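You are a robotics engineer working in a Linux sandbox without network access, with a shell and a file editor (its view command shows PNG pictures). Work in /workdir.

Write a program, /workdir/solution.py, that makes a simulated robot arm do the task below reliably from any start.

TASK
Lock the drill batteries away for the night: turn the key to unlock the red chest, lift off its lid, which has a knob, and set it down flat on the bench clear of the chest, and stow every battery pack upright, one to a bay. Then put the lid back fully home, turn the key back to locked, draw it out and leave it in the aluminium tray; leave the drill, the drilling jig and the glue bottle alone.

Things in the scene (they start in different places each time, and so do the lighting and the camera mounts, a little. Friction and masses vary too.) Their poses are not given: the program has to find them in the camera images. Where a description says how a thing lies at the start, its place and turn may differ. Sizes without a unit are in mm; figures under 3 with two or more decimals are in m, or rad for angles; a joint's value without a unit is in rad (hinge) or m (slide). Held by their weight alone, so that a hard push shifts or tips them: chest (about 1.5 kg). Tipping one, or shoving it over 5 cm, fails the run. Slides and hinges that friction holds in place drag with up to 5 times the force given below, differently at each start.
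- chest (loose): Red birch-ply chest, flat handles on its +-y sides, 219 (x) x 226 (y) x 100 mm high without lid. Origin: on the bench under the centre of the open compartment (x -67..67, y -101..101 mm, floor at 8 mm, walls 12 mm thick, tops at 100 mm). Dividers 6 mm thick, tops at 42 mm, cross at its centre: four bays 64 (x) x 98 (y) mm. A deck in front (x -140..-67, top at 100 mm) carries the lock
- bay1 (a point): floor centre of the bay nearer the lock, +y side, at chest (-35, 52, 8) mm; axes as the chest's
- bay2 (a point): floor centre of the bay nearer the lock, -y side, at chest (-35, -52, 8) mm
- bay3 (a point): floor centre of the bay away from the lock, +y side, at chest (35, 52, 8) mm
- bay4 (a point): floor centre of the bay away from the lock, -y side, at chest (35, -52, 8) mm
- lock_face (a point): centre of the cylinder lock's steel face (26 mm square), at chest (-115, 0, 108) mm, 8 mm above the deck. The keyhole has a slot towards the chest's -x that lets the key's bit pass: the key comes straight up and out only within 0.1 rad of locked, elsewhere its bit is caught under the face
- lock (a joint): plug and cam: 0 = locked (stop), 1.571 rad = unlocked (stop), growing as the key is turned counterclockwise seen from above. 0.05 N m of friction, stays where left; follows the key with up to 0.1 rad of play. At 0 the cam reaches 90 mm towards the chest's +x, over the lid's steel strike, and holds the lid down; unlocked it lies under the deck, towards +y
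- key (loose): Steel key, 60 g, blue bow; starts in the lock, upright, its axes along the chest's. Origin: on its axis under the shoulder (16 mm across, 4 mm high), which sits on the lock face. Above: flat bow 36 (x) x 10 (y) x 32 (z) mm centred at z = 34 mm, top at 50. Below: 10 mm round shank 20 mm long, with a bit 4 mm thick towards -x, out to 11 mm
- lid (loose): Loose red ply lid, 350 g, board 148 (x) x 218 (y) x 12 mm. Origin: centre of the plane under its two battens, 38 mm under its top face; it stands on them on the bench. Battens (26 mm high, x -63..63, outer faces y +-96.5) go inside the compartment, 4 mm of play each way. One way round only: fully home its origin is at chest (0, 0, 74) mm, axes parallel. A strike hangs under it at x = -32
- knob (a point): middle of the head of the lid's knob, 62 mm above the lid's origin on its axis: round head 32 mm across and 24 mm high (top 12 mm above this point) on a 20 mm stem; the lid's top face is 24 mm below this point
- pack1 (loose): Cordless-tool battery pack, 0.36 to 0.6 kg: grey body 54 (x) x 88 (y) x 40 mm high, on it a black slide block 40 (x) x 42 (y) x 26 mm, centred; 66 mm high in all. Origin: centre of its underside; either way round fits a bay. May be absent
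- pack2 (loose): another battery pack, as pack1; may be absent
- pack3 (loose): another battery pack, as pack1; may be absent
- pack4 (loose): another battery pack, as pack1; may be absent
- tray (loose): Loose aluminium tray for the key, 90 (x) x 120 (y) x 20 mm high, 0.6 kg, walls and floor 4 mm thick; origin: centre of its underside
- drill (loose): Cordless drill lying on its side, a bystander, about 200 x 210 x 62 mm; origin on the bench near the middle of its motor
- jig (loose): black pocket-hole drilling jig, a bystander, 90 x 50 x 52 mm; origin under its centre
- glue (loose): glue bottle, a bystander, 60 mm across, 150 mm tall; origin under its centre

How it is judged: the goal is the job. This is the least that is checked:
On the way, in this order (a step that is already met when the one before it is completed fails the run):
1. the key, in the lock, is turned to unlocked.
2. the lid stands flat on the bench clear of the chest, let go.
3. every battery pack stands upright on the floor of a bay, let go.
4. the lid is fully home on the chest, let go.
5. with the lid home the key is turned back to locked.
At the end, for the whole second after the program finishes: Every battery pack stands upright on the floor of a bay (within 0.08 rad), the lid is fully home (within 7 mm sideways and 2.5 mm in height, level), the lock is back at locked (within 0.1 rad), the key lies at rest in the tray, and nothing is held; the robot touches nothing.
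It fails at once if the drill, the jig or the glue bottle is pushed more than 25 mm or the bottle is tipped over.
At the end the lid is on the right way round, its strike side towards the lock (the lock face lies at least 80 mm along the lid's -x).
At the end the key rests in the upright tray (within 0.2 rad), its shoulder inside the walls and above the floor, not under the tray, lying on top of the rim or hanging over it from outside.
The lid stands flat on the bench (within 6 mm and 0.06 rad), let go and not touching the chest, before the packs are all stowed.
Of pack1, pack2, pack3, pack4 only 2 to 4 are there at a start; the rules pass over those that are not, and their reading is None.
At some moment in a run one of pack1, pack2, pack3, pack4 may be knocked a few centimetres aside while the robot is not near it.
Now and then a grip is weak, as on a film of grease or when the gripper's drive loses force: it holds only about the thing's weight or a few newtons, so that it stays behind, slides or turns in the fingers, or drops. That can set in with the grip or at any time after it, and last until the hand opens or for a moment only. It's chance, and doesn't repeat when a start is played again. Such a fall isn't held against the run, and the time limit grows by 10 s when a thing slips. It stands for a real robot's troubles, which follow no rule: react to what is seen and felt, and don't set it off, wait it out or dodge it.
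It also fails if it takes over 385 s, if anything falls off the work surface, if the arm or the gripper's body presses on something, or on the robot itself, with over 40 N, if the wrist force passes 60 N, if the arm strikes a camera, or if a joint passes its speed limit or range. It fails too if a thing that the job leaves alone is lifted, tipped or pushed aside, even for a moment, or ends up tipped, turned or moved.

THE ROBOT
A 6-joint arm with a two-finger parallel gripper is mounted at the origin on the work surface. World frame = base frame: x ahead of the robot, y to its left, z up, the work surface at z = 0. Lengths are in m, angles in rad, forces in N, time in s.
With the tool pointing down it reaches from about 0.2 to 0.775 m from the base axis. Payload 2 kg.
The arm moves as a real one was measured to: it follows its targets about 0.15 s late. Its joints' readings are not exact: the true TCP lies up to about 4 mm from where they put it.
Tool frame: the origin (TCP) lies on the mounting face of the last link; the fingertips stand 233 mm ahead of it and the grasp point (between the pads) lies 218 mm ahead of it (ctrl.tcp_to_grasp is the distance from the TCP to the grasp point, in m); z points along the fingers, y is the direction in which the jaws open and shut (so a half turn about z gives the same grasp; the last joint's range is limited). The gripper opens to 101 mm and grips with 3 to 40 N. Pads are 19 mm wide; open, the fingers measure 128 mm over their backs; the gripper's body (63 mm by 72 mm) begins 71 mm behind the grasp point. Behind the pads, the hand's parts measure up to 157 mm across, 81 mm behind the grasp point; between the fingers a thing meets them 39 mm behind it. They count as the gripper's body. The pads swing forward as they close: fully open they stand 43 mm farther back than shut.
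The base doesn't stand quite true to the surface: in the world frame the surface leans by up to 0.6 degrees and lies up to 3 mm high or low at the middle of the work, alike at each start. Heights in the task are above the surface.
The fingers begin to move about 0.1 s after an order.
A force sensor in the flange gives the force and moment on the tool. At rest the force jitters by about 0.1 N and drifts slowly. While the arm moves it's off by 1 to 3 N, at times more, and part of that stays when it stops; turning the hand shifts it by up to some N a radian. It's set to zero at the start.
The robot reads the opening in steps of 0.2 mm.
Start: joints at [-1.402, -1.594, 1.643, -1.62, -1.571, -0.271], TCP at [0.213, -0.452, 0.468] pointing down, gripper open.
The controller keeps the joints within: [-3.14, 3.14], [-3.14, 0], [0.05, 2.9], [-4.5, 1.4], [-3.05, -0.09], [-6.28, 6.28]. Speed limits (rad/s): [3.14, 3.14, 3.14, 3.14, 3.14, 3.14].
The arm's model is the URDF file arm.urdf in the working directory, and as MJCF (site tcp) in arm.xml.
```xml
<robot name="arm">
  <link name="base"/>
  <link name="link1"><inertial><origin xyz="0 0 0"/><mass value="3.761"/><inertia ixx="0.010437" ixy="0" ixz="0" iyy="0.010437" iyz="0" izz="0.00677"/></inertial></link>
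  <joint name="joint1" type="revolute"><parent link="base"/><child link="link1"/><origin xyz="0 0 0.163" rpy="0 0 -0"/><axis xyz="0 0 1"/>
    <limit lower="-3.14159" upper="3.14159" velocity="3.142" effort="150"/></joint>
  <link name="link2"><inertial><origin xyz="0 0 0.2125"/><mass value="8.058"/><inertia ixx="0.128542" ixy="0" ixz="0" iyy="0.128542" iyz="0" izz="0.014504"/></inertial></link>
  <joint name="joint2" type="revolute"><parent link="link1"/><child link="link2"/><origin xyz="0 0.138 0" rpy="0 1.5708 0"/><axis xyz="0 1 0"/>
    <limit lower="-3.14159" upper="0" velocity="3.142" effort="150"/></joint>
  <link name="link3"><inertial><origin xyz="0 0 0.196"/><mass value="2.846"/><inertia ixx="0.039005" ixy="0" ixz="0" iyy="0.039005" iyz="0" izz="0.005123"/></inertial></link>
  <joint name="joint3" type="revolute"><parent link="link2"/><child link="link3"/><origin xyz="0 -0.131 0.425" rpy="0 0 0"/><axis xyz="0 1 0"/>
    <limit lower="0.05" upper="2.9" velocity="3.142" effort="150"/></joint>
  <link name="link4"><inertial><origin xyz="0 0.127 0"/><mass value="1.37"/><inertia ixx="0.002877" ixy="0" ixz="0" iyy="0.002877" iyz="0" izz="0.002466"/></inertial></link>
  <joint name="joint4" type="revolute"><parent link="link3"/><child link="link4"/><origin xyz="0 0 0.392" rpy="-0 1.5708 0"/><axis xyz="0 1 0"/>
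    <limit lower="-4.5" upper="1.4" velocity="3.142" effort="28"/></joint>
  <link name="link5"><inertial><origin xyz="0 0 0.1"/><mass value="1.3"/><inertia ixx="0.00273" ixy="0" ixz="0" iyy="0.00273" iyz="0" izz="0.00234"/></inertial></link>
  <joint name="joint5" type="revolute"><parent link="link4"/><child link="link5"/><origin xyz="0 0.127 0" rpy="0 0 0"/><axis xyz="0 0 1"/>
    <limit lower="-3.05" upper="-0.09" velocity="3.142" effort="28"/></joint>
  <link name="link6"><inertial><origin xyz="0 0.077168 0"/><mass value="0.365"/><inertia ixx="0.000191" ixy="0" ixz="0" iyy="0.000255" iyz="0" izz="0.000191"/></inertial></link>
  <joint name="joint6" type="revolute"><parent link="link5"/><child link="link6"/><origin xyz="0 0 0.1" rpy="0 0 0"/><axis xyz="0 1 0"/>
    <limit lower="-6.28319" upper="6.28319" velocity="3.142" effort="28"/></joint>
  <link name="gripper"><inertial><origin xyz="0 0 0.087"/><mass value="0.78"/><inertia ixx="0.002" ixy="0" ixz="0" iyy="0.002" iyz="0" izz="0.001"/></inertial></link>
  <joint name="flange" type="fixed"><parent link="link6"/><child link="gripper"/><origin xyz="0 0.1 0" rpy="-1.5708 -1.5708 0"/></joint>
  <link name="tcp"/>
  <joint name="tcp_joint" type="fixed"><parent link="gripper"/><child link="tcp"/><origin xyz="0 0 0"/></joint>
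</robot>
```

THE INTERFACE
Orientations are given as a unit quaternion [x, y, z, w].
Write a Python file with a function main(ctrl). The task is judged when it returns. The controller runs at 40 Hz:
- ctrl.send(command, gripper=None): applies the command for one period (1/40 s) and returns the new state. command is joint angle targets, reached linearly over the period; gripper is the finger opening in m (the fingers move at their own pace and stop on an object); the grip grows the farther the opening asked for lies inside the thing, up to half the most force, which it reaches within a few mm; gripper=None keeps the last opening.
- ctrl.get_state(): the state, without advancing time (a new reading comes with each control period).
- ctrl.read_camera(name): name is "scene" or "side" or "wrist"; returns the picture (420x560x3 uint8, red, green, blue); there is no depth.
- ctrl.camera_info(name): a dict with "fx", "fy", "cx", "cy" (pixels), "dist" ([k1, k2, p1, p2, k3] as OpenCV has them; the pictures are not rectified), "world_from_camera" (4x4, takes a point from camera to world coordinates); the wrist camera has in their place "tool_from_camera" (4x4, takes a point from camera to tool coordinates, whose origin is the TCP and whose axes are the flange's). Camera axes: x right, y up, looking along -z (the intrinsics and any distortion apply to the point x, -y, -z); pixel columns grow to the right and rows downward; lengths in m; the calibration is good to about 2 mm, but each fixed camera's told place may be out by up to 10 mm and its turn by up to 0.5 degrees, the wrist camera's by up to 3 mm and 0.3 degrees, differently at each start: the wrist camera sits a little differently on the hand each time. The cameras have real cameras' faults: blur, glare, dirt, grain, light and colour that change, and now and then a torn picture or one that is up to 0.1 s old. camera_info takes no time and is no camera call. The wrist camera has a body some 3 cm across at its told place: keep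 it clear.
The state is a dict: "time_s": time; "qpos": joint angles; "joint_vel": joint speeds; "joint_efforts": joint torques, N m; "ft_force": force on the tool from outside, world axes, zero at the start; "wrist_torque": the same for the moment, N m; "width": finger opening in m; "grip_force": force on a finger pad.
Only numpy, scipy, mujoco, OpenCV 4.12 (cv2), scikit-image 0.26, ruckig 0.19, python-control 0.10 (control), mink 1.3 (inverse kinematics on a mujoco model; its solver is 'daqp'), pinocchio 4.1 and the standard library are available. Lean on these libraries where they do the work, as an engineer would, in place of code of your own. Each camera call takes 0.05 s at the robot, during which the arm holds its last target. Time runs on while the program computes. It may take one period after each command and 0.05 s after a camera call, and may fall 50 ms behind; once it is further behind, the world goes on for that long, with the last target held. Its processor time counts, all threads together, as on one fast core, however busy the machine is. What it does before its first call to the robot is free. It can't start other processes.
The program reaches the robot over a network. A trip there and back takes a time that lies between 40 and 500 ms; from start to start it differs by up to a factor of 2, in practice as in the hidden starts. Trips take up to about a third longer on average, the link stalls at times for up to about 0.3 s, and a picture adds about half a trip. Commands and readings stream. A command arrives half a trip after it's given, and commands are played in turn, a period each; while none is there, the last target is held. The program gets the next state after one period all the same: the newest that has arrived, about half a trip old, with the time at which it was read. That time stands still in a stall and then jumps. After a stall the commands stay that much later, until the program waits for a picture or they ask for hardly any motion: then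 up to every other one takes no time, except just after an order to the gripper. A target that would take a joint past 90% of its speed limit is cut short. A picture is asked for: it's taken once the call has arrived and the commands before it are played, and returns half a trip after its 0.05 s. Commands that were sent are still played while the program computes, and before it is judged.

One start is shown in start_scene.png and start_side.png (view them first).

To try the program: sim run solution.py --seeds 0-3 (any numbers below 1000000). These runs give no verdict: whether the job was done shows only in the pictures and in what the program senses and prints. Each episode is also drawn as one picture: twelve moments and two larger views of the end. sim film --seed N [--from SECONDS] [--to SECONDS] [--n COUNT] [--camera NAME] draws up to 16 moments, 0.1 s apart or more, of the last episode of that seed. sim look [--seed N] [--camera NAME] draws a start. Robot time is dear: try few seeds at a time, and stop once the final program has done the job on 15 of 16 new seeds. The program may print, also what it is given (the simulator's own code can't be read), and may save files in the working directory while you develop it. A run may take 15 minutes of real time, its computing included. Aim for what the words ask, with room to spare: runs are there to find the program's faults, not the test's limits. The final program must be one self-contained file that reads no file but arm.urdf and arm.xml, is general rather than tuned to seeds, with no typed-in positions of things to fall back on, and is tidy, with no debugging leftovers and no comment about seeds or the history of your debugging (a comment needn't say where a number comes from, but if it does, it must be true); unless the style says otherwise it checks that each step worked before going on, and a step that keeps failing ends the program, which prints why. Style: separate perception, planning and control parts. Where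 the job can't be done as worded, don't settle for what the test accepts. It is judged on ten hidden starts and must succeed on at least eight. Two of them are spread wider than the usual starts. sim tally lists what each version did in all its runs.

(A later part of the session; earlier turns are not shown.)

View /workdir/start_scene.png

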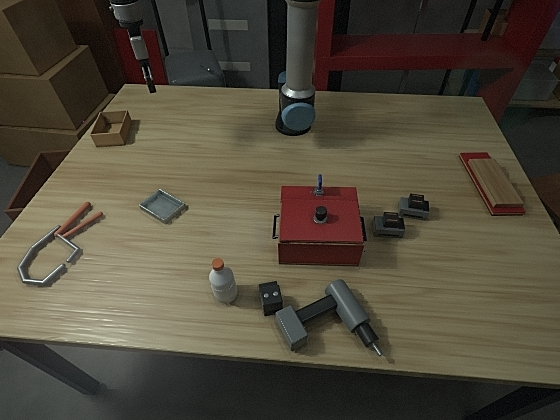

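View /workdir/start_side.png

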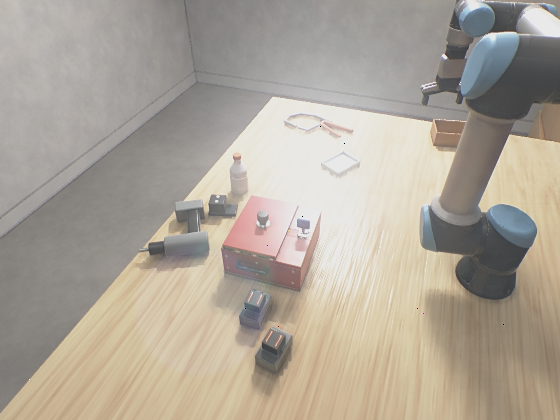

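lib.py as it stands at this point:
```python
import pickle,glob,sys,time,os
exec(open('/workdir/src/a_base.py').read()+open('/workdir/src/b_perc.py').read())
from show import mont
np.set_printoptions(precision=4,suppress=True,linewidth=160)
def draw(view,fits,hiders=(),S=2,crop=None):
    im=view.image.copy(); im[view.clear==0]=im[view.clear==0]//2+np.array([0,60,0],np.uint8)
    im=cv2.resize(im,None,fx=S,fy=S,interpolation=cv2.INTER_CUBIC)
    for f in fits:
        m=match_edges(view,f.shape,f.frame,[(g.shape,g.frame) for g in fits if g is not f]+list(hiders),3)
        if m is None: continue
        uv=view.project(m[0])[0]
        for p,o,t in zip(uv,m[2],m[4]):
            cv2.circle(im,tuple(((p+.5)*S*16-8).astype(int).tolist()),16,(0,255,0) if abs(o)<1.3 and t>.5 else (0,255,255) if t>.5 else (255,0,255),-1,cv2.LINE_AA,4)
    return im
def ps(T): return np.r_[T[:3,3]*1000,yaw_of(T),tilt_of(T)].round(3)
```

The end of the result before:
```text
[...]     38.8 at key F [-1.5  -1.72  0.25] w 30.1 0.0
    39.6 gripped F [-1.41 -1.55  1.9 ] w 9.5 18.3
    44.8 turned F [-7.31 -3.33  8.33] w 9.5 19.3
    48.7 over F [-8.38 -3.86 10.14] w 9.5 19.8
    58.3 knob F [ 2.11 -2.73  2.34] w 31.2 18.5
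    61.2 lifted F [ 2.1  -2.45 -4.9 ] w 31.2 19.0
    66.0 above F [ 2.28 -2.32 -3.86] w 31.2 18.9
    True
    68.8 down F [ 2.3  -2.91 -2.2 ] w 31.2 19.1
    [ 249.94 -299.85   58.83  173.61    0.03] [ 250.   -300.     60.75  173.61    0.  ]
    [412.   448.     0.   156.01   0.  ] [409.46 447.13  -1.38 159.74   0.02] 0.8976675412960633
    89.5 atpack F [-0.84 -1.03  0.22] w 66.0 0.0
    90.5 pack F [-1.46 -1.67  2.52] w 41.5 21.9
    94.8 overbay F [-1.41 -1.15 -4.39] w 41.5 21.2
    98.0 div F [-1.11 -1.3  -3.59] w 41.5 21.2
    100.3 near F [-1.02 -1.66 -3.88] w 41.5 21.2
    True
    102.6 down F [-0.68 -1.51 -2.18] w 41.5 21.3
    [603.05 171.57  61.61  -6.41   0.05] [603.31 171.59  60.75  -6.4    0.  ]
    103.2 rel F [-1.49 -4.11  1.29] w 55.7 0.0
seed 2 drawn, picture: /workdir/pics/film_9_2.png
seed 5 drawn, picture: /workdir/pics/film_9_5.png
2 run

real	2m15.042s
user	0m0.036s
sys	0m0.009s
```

```bash
cd /workdir; python -c "
from lib import *
import matplotlib
" ; python - <<'E'
from lib import *
F=sorted(glob.glob('data/r_*.pkl'))
for k,f in enumerate(F):
    r=pickle.load(open(f,'rb')); mont([s[2] for s in r['shots']][2:],4,f'm{k}.png')
    tr=r['tr']; 
    print(r['marks'])
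    if k==0:
      for row in tr[(tr[:,0]>37.5)&(tr[:,0]<51)][::8]: print(row[:9].round(3),row[14].round(3))
    big=np.linalg.norm(tr[:,1:4],axis=1)>15
    for row in tr[big]: print('big',row[:9].round(2))
E
```

View /workdir/m1.png

```text
[(18.9667, 'survey'), (38.0417, 'at key'), (38.9167, 'gripped'), (44.225, 'turned'), (48.0917, 'over'), (57.1917, 'knob'), (59.4167, 'lifted'), (63.8583, 'above'), (66.8667, 'down'), (87.4083, 'atpack'), (88.2, 'pack'), (91.6833, 'overbay'), (94.2, 'div'), (95.8667, 'near'), (98.1667, 'down'), (98.7667, 'rel')]
[37.525 -0.407  1.038  0.672  0.008 -0.009  0.001  0.03   0.   ] 0.057
[37.758  0.466  0.912 -0.299 -0.011 -0.017 -0.002  0.03   0.   ] 0.057
[37.942 -0.274  0.77   0.707  0.003 -0.028 -0.016  0.03   0.   ] 0.057
[38.158  0.124  0.853  0.565 -0.007 -0.003 -0.004  0.03   0.   ] 0.057
[38.4    0.157  0.843  0.564 -0.012 -0.014 -0.009  0.03   0.   ] 0.057
[38.525  0.161  0.801  0.505  0.006 -0.012 -0.004  0.03   0.   ] 0.057
[38.783 -0.166  0.831  2.11  -0.01   0.059  0.001  0.009 18.32 ] 0.057
[39.6   -0.393  0.969  2.361 -0.017  0.066 -0.015  0.009 18.321] 0.057
[39.833 -0.204  1.039  1.849 -0.013  0.056 -0.011  0.009 18.321] 0.057
[40.025 -0.291  0.823  2.096 -0.017  0.045  0.     0.009 18.32 ] 0.057
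[40.183 -0.457  0.377  1.984 -0.019  0.04  -0.027  0.009 18.321] 0.056
[40.408  0.018  0.943  1.764  0.023 -0.015  0.004  0.009 18.322] 0.045
[40.625  0.008  1.396  1.929  0.006 -0.032 -0.013  0.009 18.317] 0.007
[40.833  0.132  1.191  1.831  0.061 -0.018 -0.006  0.009 18.276] -0.065
[40.983  0.08   4.378  2.341  1.096 -0.011 -0.102  0.009 18.245] -0.141
[41.167 -1.388  4.749  2.161  1.313  0.209 -0.236  0.009 18.558] -0.258
[41.425 -2.62   4.876  3.127  1.5    0.796 -0.227  0.009 18.742] -0.46
[41.592 -3.552  5.333  4.631  1.502  1.205 -0.239  0.009 18.919] -0.604
[41.85  -6.119  5.659  5.508  1.413  1.782 -0.232  0.009 19.174] -0.834
[42.025 -6.966  5.055  7.132  1.254  2.194 -0.23   0.009 19.398] -0.983
[42.217 -7.552  4.738  8.12   1.054  2.513 -0.225  0.009 19.568] -1.129
[42.45  -8.642  4.118  8.848  0.857  2.716 -0.219  0.009 19.652] -1.242
[42.617 -9.282  3.144  8.03   0.723  2.832 -0.23   0.009 19.708] -1.319
[42.817 -9.408  3.347  8.735  0.59   2.912 -0.222  0.009 19.743] -1.389
[43.05  -9.506  2.979  8.805  0.518  2.966 -0.226  0.009 19.759] -1.431
[43.175 -9.701  2.969  8.949  0.51   2.965 -0.209  0.009 19.762] -1.44
[43.425 -9.55   3.149  8.466  0.502  2.973 -0.229  0.009 19.762] -1.443
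[43.6   -9.67   3.007  8.783  0.505  2.958 -0.227  0.009 19.76 ] -1.443
[43.758 -9.636  2.828  8.708  0.497  2.974 -0.219  0.009 19.76 ] -1.443
[44.    -9.755  2.803  8.617  0.503  2.977 -0.206  0.009 19.759] -1.443
[44.225 -9.69   2.961  8.844  0.501  2.957 -0.219  0.009 19.76 ] -1.443
[44.45  -9.983  3.052  8.645  0.513  2.973 -0.217  0.009 19.759] -1.443
[44.65  -9.719  3.05   8.656  0.497  2.964 -0.209  0.009 19.76 ] -1.443
[44.825 -9.669  2.925  8.809  0.493  2.978 -0.203  0.009 19.76 ] -1.443
[ 45.008 -10.107   2.733   8.703   0.495   2.976  -0.229   0.009  19.763] -1.445
[ 45.192 -10.09    2.973   8.938   0.498   3.025  -0.217   0.009  19.789] -1.452
[ 45.417 -10.368   3.204   9.221   0.495   3.136  -0.203   0.009  19.896] -1.471
[ 45.625 -10.841   2.691   9.936   0.491   3.317  -0.217   0.009  20.052] -1.5
[ 45.85  -11.644   2.938  10.367   0.449   3.536  -0.221   0.009  20.282] -1.54
[ 45.983 -11.867   2.746  10.833   0.432   3.676  -0.219   0.009  20.431] -1.566
[46.217 -9.871  2.187  8.881  0.233  3.03  -0.209  0.009 19.741] -1.611
[ 46.425 -10.695   2.087   9.621   0.207   3.236  -0.214   0.009  19.9  ] -1.646
[ 46.642 -11.118   2.172   9.185   0.161   3.379  -0.215   0.009  20.02 ] -1.673
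[ 46.825 -11.718   2.048   9.774   0.159   3.446  -0.201   0.009  20.077] -1.686
[ 47.042 -11.353   2.077   9.935   0.141   3.465  -0.221   0.009  20.106] -1.692
[ 47.192 -11.345   1.736   9.732   0.142   3.481  -0.215   0.009  20.106] -1.693
[ 47.442 -11.567   1.899  10.028   0.146   3.465  -0.207   0.009  20.109] -1.693
[ 47.633 -11.252   1.725   9.901   0.141   3.474  -0.205   0.009  20.108] -1.693
[ 47.808 -11.37    1.653   9.954   0.142   3.486  -0.221   0.009  20.108] -1.693
[ 48.042 -11.328   2.051   9.985   0.134   3.474  -0.217   0.009  20.108] -1.693
[ 48.25  -11.348   1.849   9.714   0.129   3.474  -0.212   0.009  20.108] -1.693
[ 48.433 -11.301   1.896   9.661   0.13    3.489  -0.222   0.009  20.108] -1.693
[ 48.558 -11.463   1.91   10.035   0.137   3.485  -0.216   0.009  20.108] -1.693
[ 48.833 -10.358   2.245   8.806   0.208   2.989  -0.119   0.009  19.225] -1.657
[49.033 -5.62   2.623  5.307  0.278  1.299 -0.025  0.009 18.729] -1.568
[49.242 -2.838  2.074  2.908  0.233  0.366 -0.     0.009 18.541] -1.519
[49.317 -2.743  2.341  2.667  0.22   0.305  0.005  0.009 18.525] -1.516
[49.583 -2.436  2.025  2.565  0.202  0.295  0.014  0.009 18.517] -1.513
[49.792 -2.424  2.157  2.595  0.216  0.303 -0.002  0.009 18.516] -1.513
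[49.983 -2.196  2.035  2.668  0.212  0.295  0.004  0.009 18.517] -1.513
[50.233 -1.548  1.631  0.027  0.007 -0.006  0.026  0.034  0.   ] -1.513
[50.45  -1.432  1.512 -0.075 -0.009 -0.032  0.03   0.04   0.   ] -1.513
[50.617 -1.882  1.692  0.034  0.005 -0.025  0.014  0.04   0.   ] -1.513
[50.833 -1.763  1.927 -1.82   0.004 -0.019  0.01   0.04   0.   ] -1.513
big [ 45.75 -11.16   2.9    9.73   0.47   3.43  -0.23   0.01  20.21]
big [ 45.78 -11.38   2.71  10.24   0.46   3.45  -0.22   0.01  20.21]
big [ 45.8  -11.86   3.08  10.     0.45   3.49  -0.22   0.01  20.23]
big [ 45.82 -11.66   3.04  10.37   0.46   3.5   -0.24   0.01  20.26]
big [ 45.85 -11.64   2.94  10.37   0.45   3.54  -0.22   0.01  20.28]
big [ 45.86 -11.47   3.18  10.29   0.46   3.54  -0.22   0.01  20.29]
big [ 45.86 -11.47   3.18  10.29   0.46   3.54  -0.22   0.01  20.29]
big [ 45.86 -11.47   3.18  10.29   0.46   3.54  -0.22   0.01  20.29]
big [ 45.88 -11.94   2.8   10.33   0.45   3.55  -0.22   0.01  20.32]
big [ 45.91 -11.99   2.45  10.28   0.44   3.6   -0.22   0.01  20.35]
big [ 45.93 -11.85   3.22  10.45   0.44   3.62  -0.21   0.01  20.37]
big [ 45.96 -11.71   3.03  10.51   0.43   3.65  -0.22   0.01  20.4 ]
big [ 45.98 -11.87   2.75  10.83   0.43   3.68  -0.22   0.01  20.43]
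big [ 46.01 -11.67   2.62  10.52   0.43   3.7   -0.22   0.01  20.46]
big [ 46.05 -12.05   2.52  10.71   0.42   3.76  -0.23   0.01  20.51]
big [ 46.72 -11.55   2.25   9.55   0.16   3.42  -0.22   0.01  20.05]
big [ 46.75 -11.55   2.02   9.92   0.15   3.43  -0.21   0.01  20.06]
big [ 46.78 -11.51   2.21   9.83   0.15   3.43  -0.2    0.01  20.07]
big [ 46.8  -11.49   1.95   9.82   0.14   3.44  -0.21   0.01  20.07]
big [ 46.82 -11.72   2.05   9.77   0.16   3.45  -0.2    0.01  20.08]
big [ 46.86 -11.32   1.86   9.91   0.15   3.45  -0.21   0.01  20.09]
big [ 46.88 -11.41   1.92   9.83   0.15   3.46  -0.2    0.01  20.1 ]
big [ 46.91 -11.34   1.84   9.99   0.15   3.46  -0.2    0.01  20.1 ]
big [ 46.96 -11.46   1.82  10.01   0.14   3.46  -0.21   0.01  20.11]
big [ 46.98 -11.36   1.9    9.92   0.15   3.47  -0.22   0.01  20.1 ]
big [ 47.02 -11.19   1.74   9.84   0.15   3.47  -0.2    0.01  20.11]
big [ 47.04 -11.35   2.08   9.93   0.14   3.46  -0.22   0.01  20.11]
big [ 47.07 -11.23   2.03   9.86   0.14   3.47  -0.21   0.01  20.11]
big [ 47.09 -11.31   1.86   9.94   0.14   3.47  -0.22   0.01  20.11]
big [ 47.12 -11.33   2.01   9.9    0.13   3.47  -0.2    0.01  20.11]
big [ 47.14 -11.3    1.78   9.76   0.15   3.47  -0.21   0.01  20.11]
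big [ 47.16 -11.55   1.83   9.86   0.13   3.47  -0.22   0.01  20.11]
big [ 47.16 -11.55   1.83   9.86   0.13   3.47  -0.22   0.01  20.11]
big [ 47.17 -11.58   2.     9.85   0.14   3.48  -0.19   0.01  20.11]
big [ 47.19 -11.35   1.74   9.73   0.14   3.48  -0.21   0.01  20.11]
big [ 47.22 -11.42   1.85   9.88   0.14   3.47  -0.2    0.01  20.11]
big [ 47.24 -11.64   1.86  10.07   0.13   3.48  -0.2    0.01  20.11]
big [ 47.27 -11.38   1.67   9.82   0.14   3.48  -0.21   0.01  20.11]
big [ 47.29 -11.34   1.86   9.65   0.13   3.48  -0.22   0.01  20.11]
big [ 47.39 -11.36   2.01   9.94   0.15   3.48  -0.21   0.01  20.11]
big [ 47.44 -11.57   1.9   10.03   0.15   3.47  -0.21   0.01  20.11]
big [ 47.47 -11.21   1.93   9.82   0.15   3.47  -0.22   0.01  20.11]
big [ 47.48 -11.39   1.69   9.98   0.14   3.48  -0.22   0.01  20.11]
big [ 47.51 -11.5    1.92   9.88   0.14   3.48  -0.21   0.01  20.11]
big [ 47.56 -11.31   1.95  10.     0.15   3.47  -0.21   0.01  20.11]
big [ 47.58 -11.39   1.98   9.95   0.14   3.48  -0.22   0.01  20.11]
big [ 47.61 -11.44   1.92  10.03   0.14   3.48  -0.21   0.01  20.11]
big [ 47.63 -11.25   1.72   9.9    0.14   3.47  -0.21   0.01  20.11]
big [ 47.68 -11.53   1.9    9.94   0.14   3.49  -0.21   0.01  20.11]
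big [ 47.7  -11.43   2.24   9.87   0.14   3.47  -0.22   0.01  20.11]
big [ 47.72 -11.22   1.93  10.21   0.14   3.48  -0.22   0.01  20.11]
big [ 47.75 -11.58   1.53   9.98   0.14   3.48  -0.2    0.01  20.11]
big [ 47.78 -11.21   1.83   9.84   0.14   3.47  -0.21   0.01  20.11]
big [ 47.8  -11.26   1.82   9.91   0.16   3.48  -0.22   0.01  20.11]
big [ 47.8  -11.26   1.82   9.91   0.16   3.48  -0.22   0.01  20.11]
big [ 47.81 -11.37   1.65   9.95   0.14   3.49  -0.22   0.01  20.11]
big [ 47.83 -11.41   1.84   9.92   0.13   3.48  -0.2    0.01  20.11]
big [ 47.86 -11.42   2.03   9.88   0.13   3.48  -0.21   0.01  20.11]
big [ 47.88 -11.31   1.93   9.95   0.15   3.47  -0.21   0.01  20.11]
big [ 47.91 -11.46   1.89   9.89   0.14   3.48  -0.22   0.01  20.11]
big [ 47.93 -11.61   2.06   9.94   0.13   3.48  -0.22   0.01  20.11]
big [ 47.96 -11.31   1.86   9.69   0.14   3.46  -0.21   0.01  20.11]
big [ 48.02 -11.4    1.78  10.06   0.14   3.48  -0.21   0.01  20.11]
big [ 48.04 -11.33   2.05   9.98   0.13   3.47  -0.22   0.01  20.11]
big [ 48.07 -11.38   1.88  10.17   0.14   3.46  -0.2    0.01  20.11]
big [ 48.09 -11.51   1.95  10.02   0.14   3.48  -0.21   0.01  20.11]
big [ 48.12 -11.23   2.     9.91   0.13   3.47  -0.22   0.01  20.11]
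big [ 48.15 -11.3    1.62   9.92   0.14   3.48  -0.21   0.01  20.11]
big [ 48.18 -11.55   1.83   9.88   0.15   3.47  -0.2    0.01  20.11]
big [ 48.2  -11.36   1.9    9.62   0.14   3.47  -0.21   0.01  20.11]
big [ 48.22 -11.13   1.89  10.21   0.14   3.47  -0.21   0.01  20.11]
big [ 48.25 -11.35   1.85   9.71   0.13   3.47  -0.21   0.01  20.11]
big [ 48.28 -11.57   1.86   9.98   0.14   3.47  -0.21   0.01  20.11]
big [ 48.29 -11.2    2.04  10.     0.14   3.48  -0.21   0.01  20.11]
big [ 48.36 -11.21   1.78   9.84   0.14   3.48  -0.22   0.01  20.11]
big [ 48.38 -11.51   1.66  10.15   0.15   3.48  -0.21   0.01  20.11]
big [ 48.41 -11.3    1.88   9.92   0.15   3.48  -0.22   0.01  20.11]
big [ 48.45 -11.26   1.93  10.02   0.14   3.48  -0.21   0.01  20.11]
big [ 48.45 -11.26   1.93  10.02   0.14   3.48  -0.21   0.01  20.11]
big [ 48.45 -11.26   1.93  10.02   0.14   3.48  -0.21   0.01  20.11]
big [ 48.46 -11.24   2.04  10.07   0.13   3.48  -0.21   0.01  20.11]
big [ 48.48 -11.59   1.91   9.73   0.15   3.47  -0.21   0.01  20.11]
big [ 48.51 -11.28   1.76  10.09   0.14   3.47  -0.22   0.01  20.11]
big [ 48.53 -11.37   1.78  10.02   0.14   3.48  -0.22   0.01  20.11]
big [ 48.56 -11.46   1.91  10.03   0.14   3.49  -0.22   0.01  20.11]
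big [ 48.58 -11.3    1.94  10.     0.14   3.46  -0.21   0.01  20.11]
big [ 48.73 -11.46   2.15   9.79   0.14   3.41  -0.16   0.01  19.74]
big [66.22 -4.24  5.68 15.4   1.55  0.72  0.01  0.03 20.68]
big [66.25 -4.28  6.27 17.86  1.79  0.84  0.01  0.03 20.92]
big [66.28 -4.75  7.26 20.68  2.04  0.95  0.01  0.03 21.16]
big [66.34 -4.96  8.1  25.45  2.44  0.98  0.03  0.03 21.55]
big [66.37 -6.47 10.96 30.96  3.32  1.46  0.04  0.03 22.07]
big [66.39 -5.97  9.78 31.76  3.21  1.29  0.05  0.03 22.17]
big [66.42 -6.55 11.06 34.61  3.59  1.49  0.07  0.03 22.49]
big [66.44 -7.08 11.82 37.37  3.86  1.59  0.06  0.03 22.73]
big [66.47 -7.41 12.48 39.99  4.12  1.68  0.06  0.03 22.98]
big [66.49 -7.77 13.49 42.58  4.38  1.78  0.04  0.03 23.2 ]
big [66.52 -7.69 14.02 44.16  4.67  1.83  0.09  0.03 23.33]
big [66.54 -9.09 16.28 49.31  5.33  2.13  0.08  0.03 23.64]
big [66.57 -8.33 15.74 47.9   5.2   2.08  0.09  0.03 23.55]
big [66.59 -7.06 12.16 38.3   4.02  1.59  0.08  0.03 22.68]
big [66.61 -5.51  8.41 28.43  2.75  1.02  0.08  0.03 21.73]
big [88.07 -5.3  -3.27 22.45 -1.55  2.04 -0.05  0.04 12.92]
big [97.68 -4.41  2.75 14.32  0.05  1.35 -0.11  0.04 23.67]
big [97.7  -4.73  2.57 16.29 -0.05  1.53 -0.16  0.04 23.99]
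big [97.76 -5.2   2.47 18.17 -0.04  1.55 -0.12  0.04 24.26]
big [97.78 -5.32  2.81 19.3  -0.03  1.65 -0.13  0.04 24.33]
big [97.81 -6.52  2.77 21.97  0.05  2.09 -0.12  0.04 24.8 ]
big [97.83 -5.96  2.66 22.24 -0.03  1.87 -0.1   0.04 24.73]
big [97.86 -5.68  2.16 20.95  0.    1.81 -0.08  0.04 24.54]
big [97.88 -7.04  2.35 22.27  0.04  2.1  -0.08  0.04 24.9 ]
big [97.91 -4.48  2.15 18.1   0.01  1.37 -0.08  0.04 24.42]
[(19.425, 'survey'), (38.7583, 'at key'), (39.6083, 'gripped'), (44.775, 'turned'), (48.7167, 'over'), (58.3, 'knob'), (61.2, 'lifted'), (65.95, 'above'), (68.8083, 'down'), (89.5083, 'atpack'), (90.475, 'pack'), (94.7833, 'overbay'), (98.025, 'div'), (100.3417, 'near'), (102.575, 'down'), (103.25, 'rel')]
big [68.27  0.43  2.98 16.91  1.24  0.57  0.03  0.03 20.9 ]
big [68.29  0.31  3.6  19.04  1.46  0.65  0.03  0.03 21.12]
big [68.32 -0.04  3.9  21.51  1.68  0.74  0.03  0.03 21.34]
big [68.34  0.62  3.88 20.65  1.69  0.63  0.04  0.03 21.11]
big [68.37 -1.13  6.3  27.07  2.45  1.06  0.04  0.03 21.81]
big [68.39 -0.51  5.63 28.21  2.29  0.89  0.06  0.03 21.95]
big [68.42 -1.3   6.66 31.01  2.67  1.09  0.05  0.03 22.21]
big [68.45 -1.53  7.42 34.07  2.96  1.17  0.04  0.03 22.51]
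big [68.47 -1.91  8.01 36.65  3.18  1.28  0.04  0.03 22.75]
big [68.5  -2.24  8.38 38.51  3.35  1.34  0.03  0.03 22.92]
big [68.53 -1.93  7.75 35.16  3.04  1.2   0.04  0.03 22.6 ]
big [68.55 -0.15  3.91 24.97  1.76  0.66  0.05  0.03 21.68]
big [102.06  -6.08  -0.45  14.97  -0.36   1.46  -0.02   0.04  23.19]
big [102.11  -6.45  -0.95  17.18  -0.38   1.63   0.     0.04  23.44]
big [102.14  -6.15  -1.26  17.78  -0.42   1.59   0.01   0.04  23.49]
big [102.17  -6.17  -1.1   19.02  -0.46   1.7    0.02   0.04  23.63]
big [102.19  -7.77  -1.49  22.08  -0.44   2.13   0.03   0.04  23.95]
big [102.22  -7.54  -1.48  22.21  -0.45   2.04   0.05   0.04  23.97]
big [102.24  -7.71  -1.5   23.24  -0.5    2.08   0.03   0.04  24.03]
big [102.27  -7.2   -1.31  23.06  -0.5    2.     0.03   0.04  24.09]
big [102.29  -5.21  -1.31  18.61  -0.4    1.34   0.04   0.04  23.64]
```

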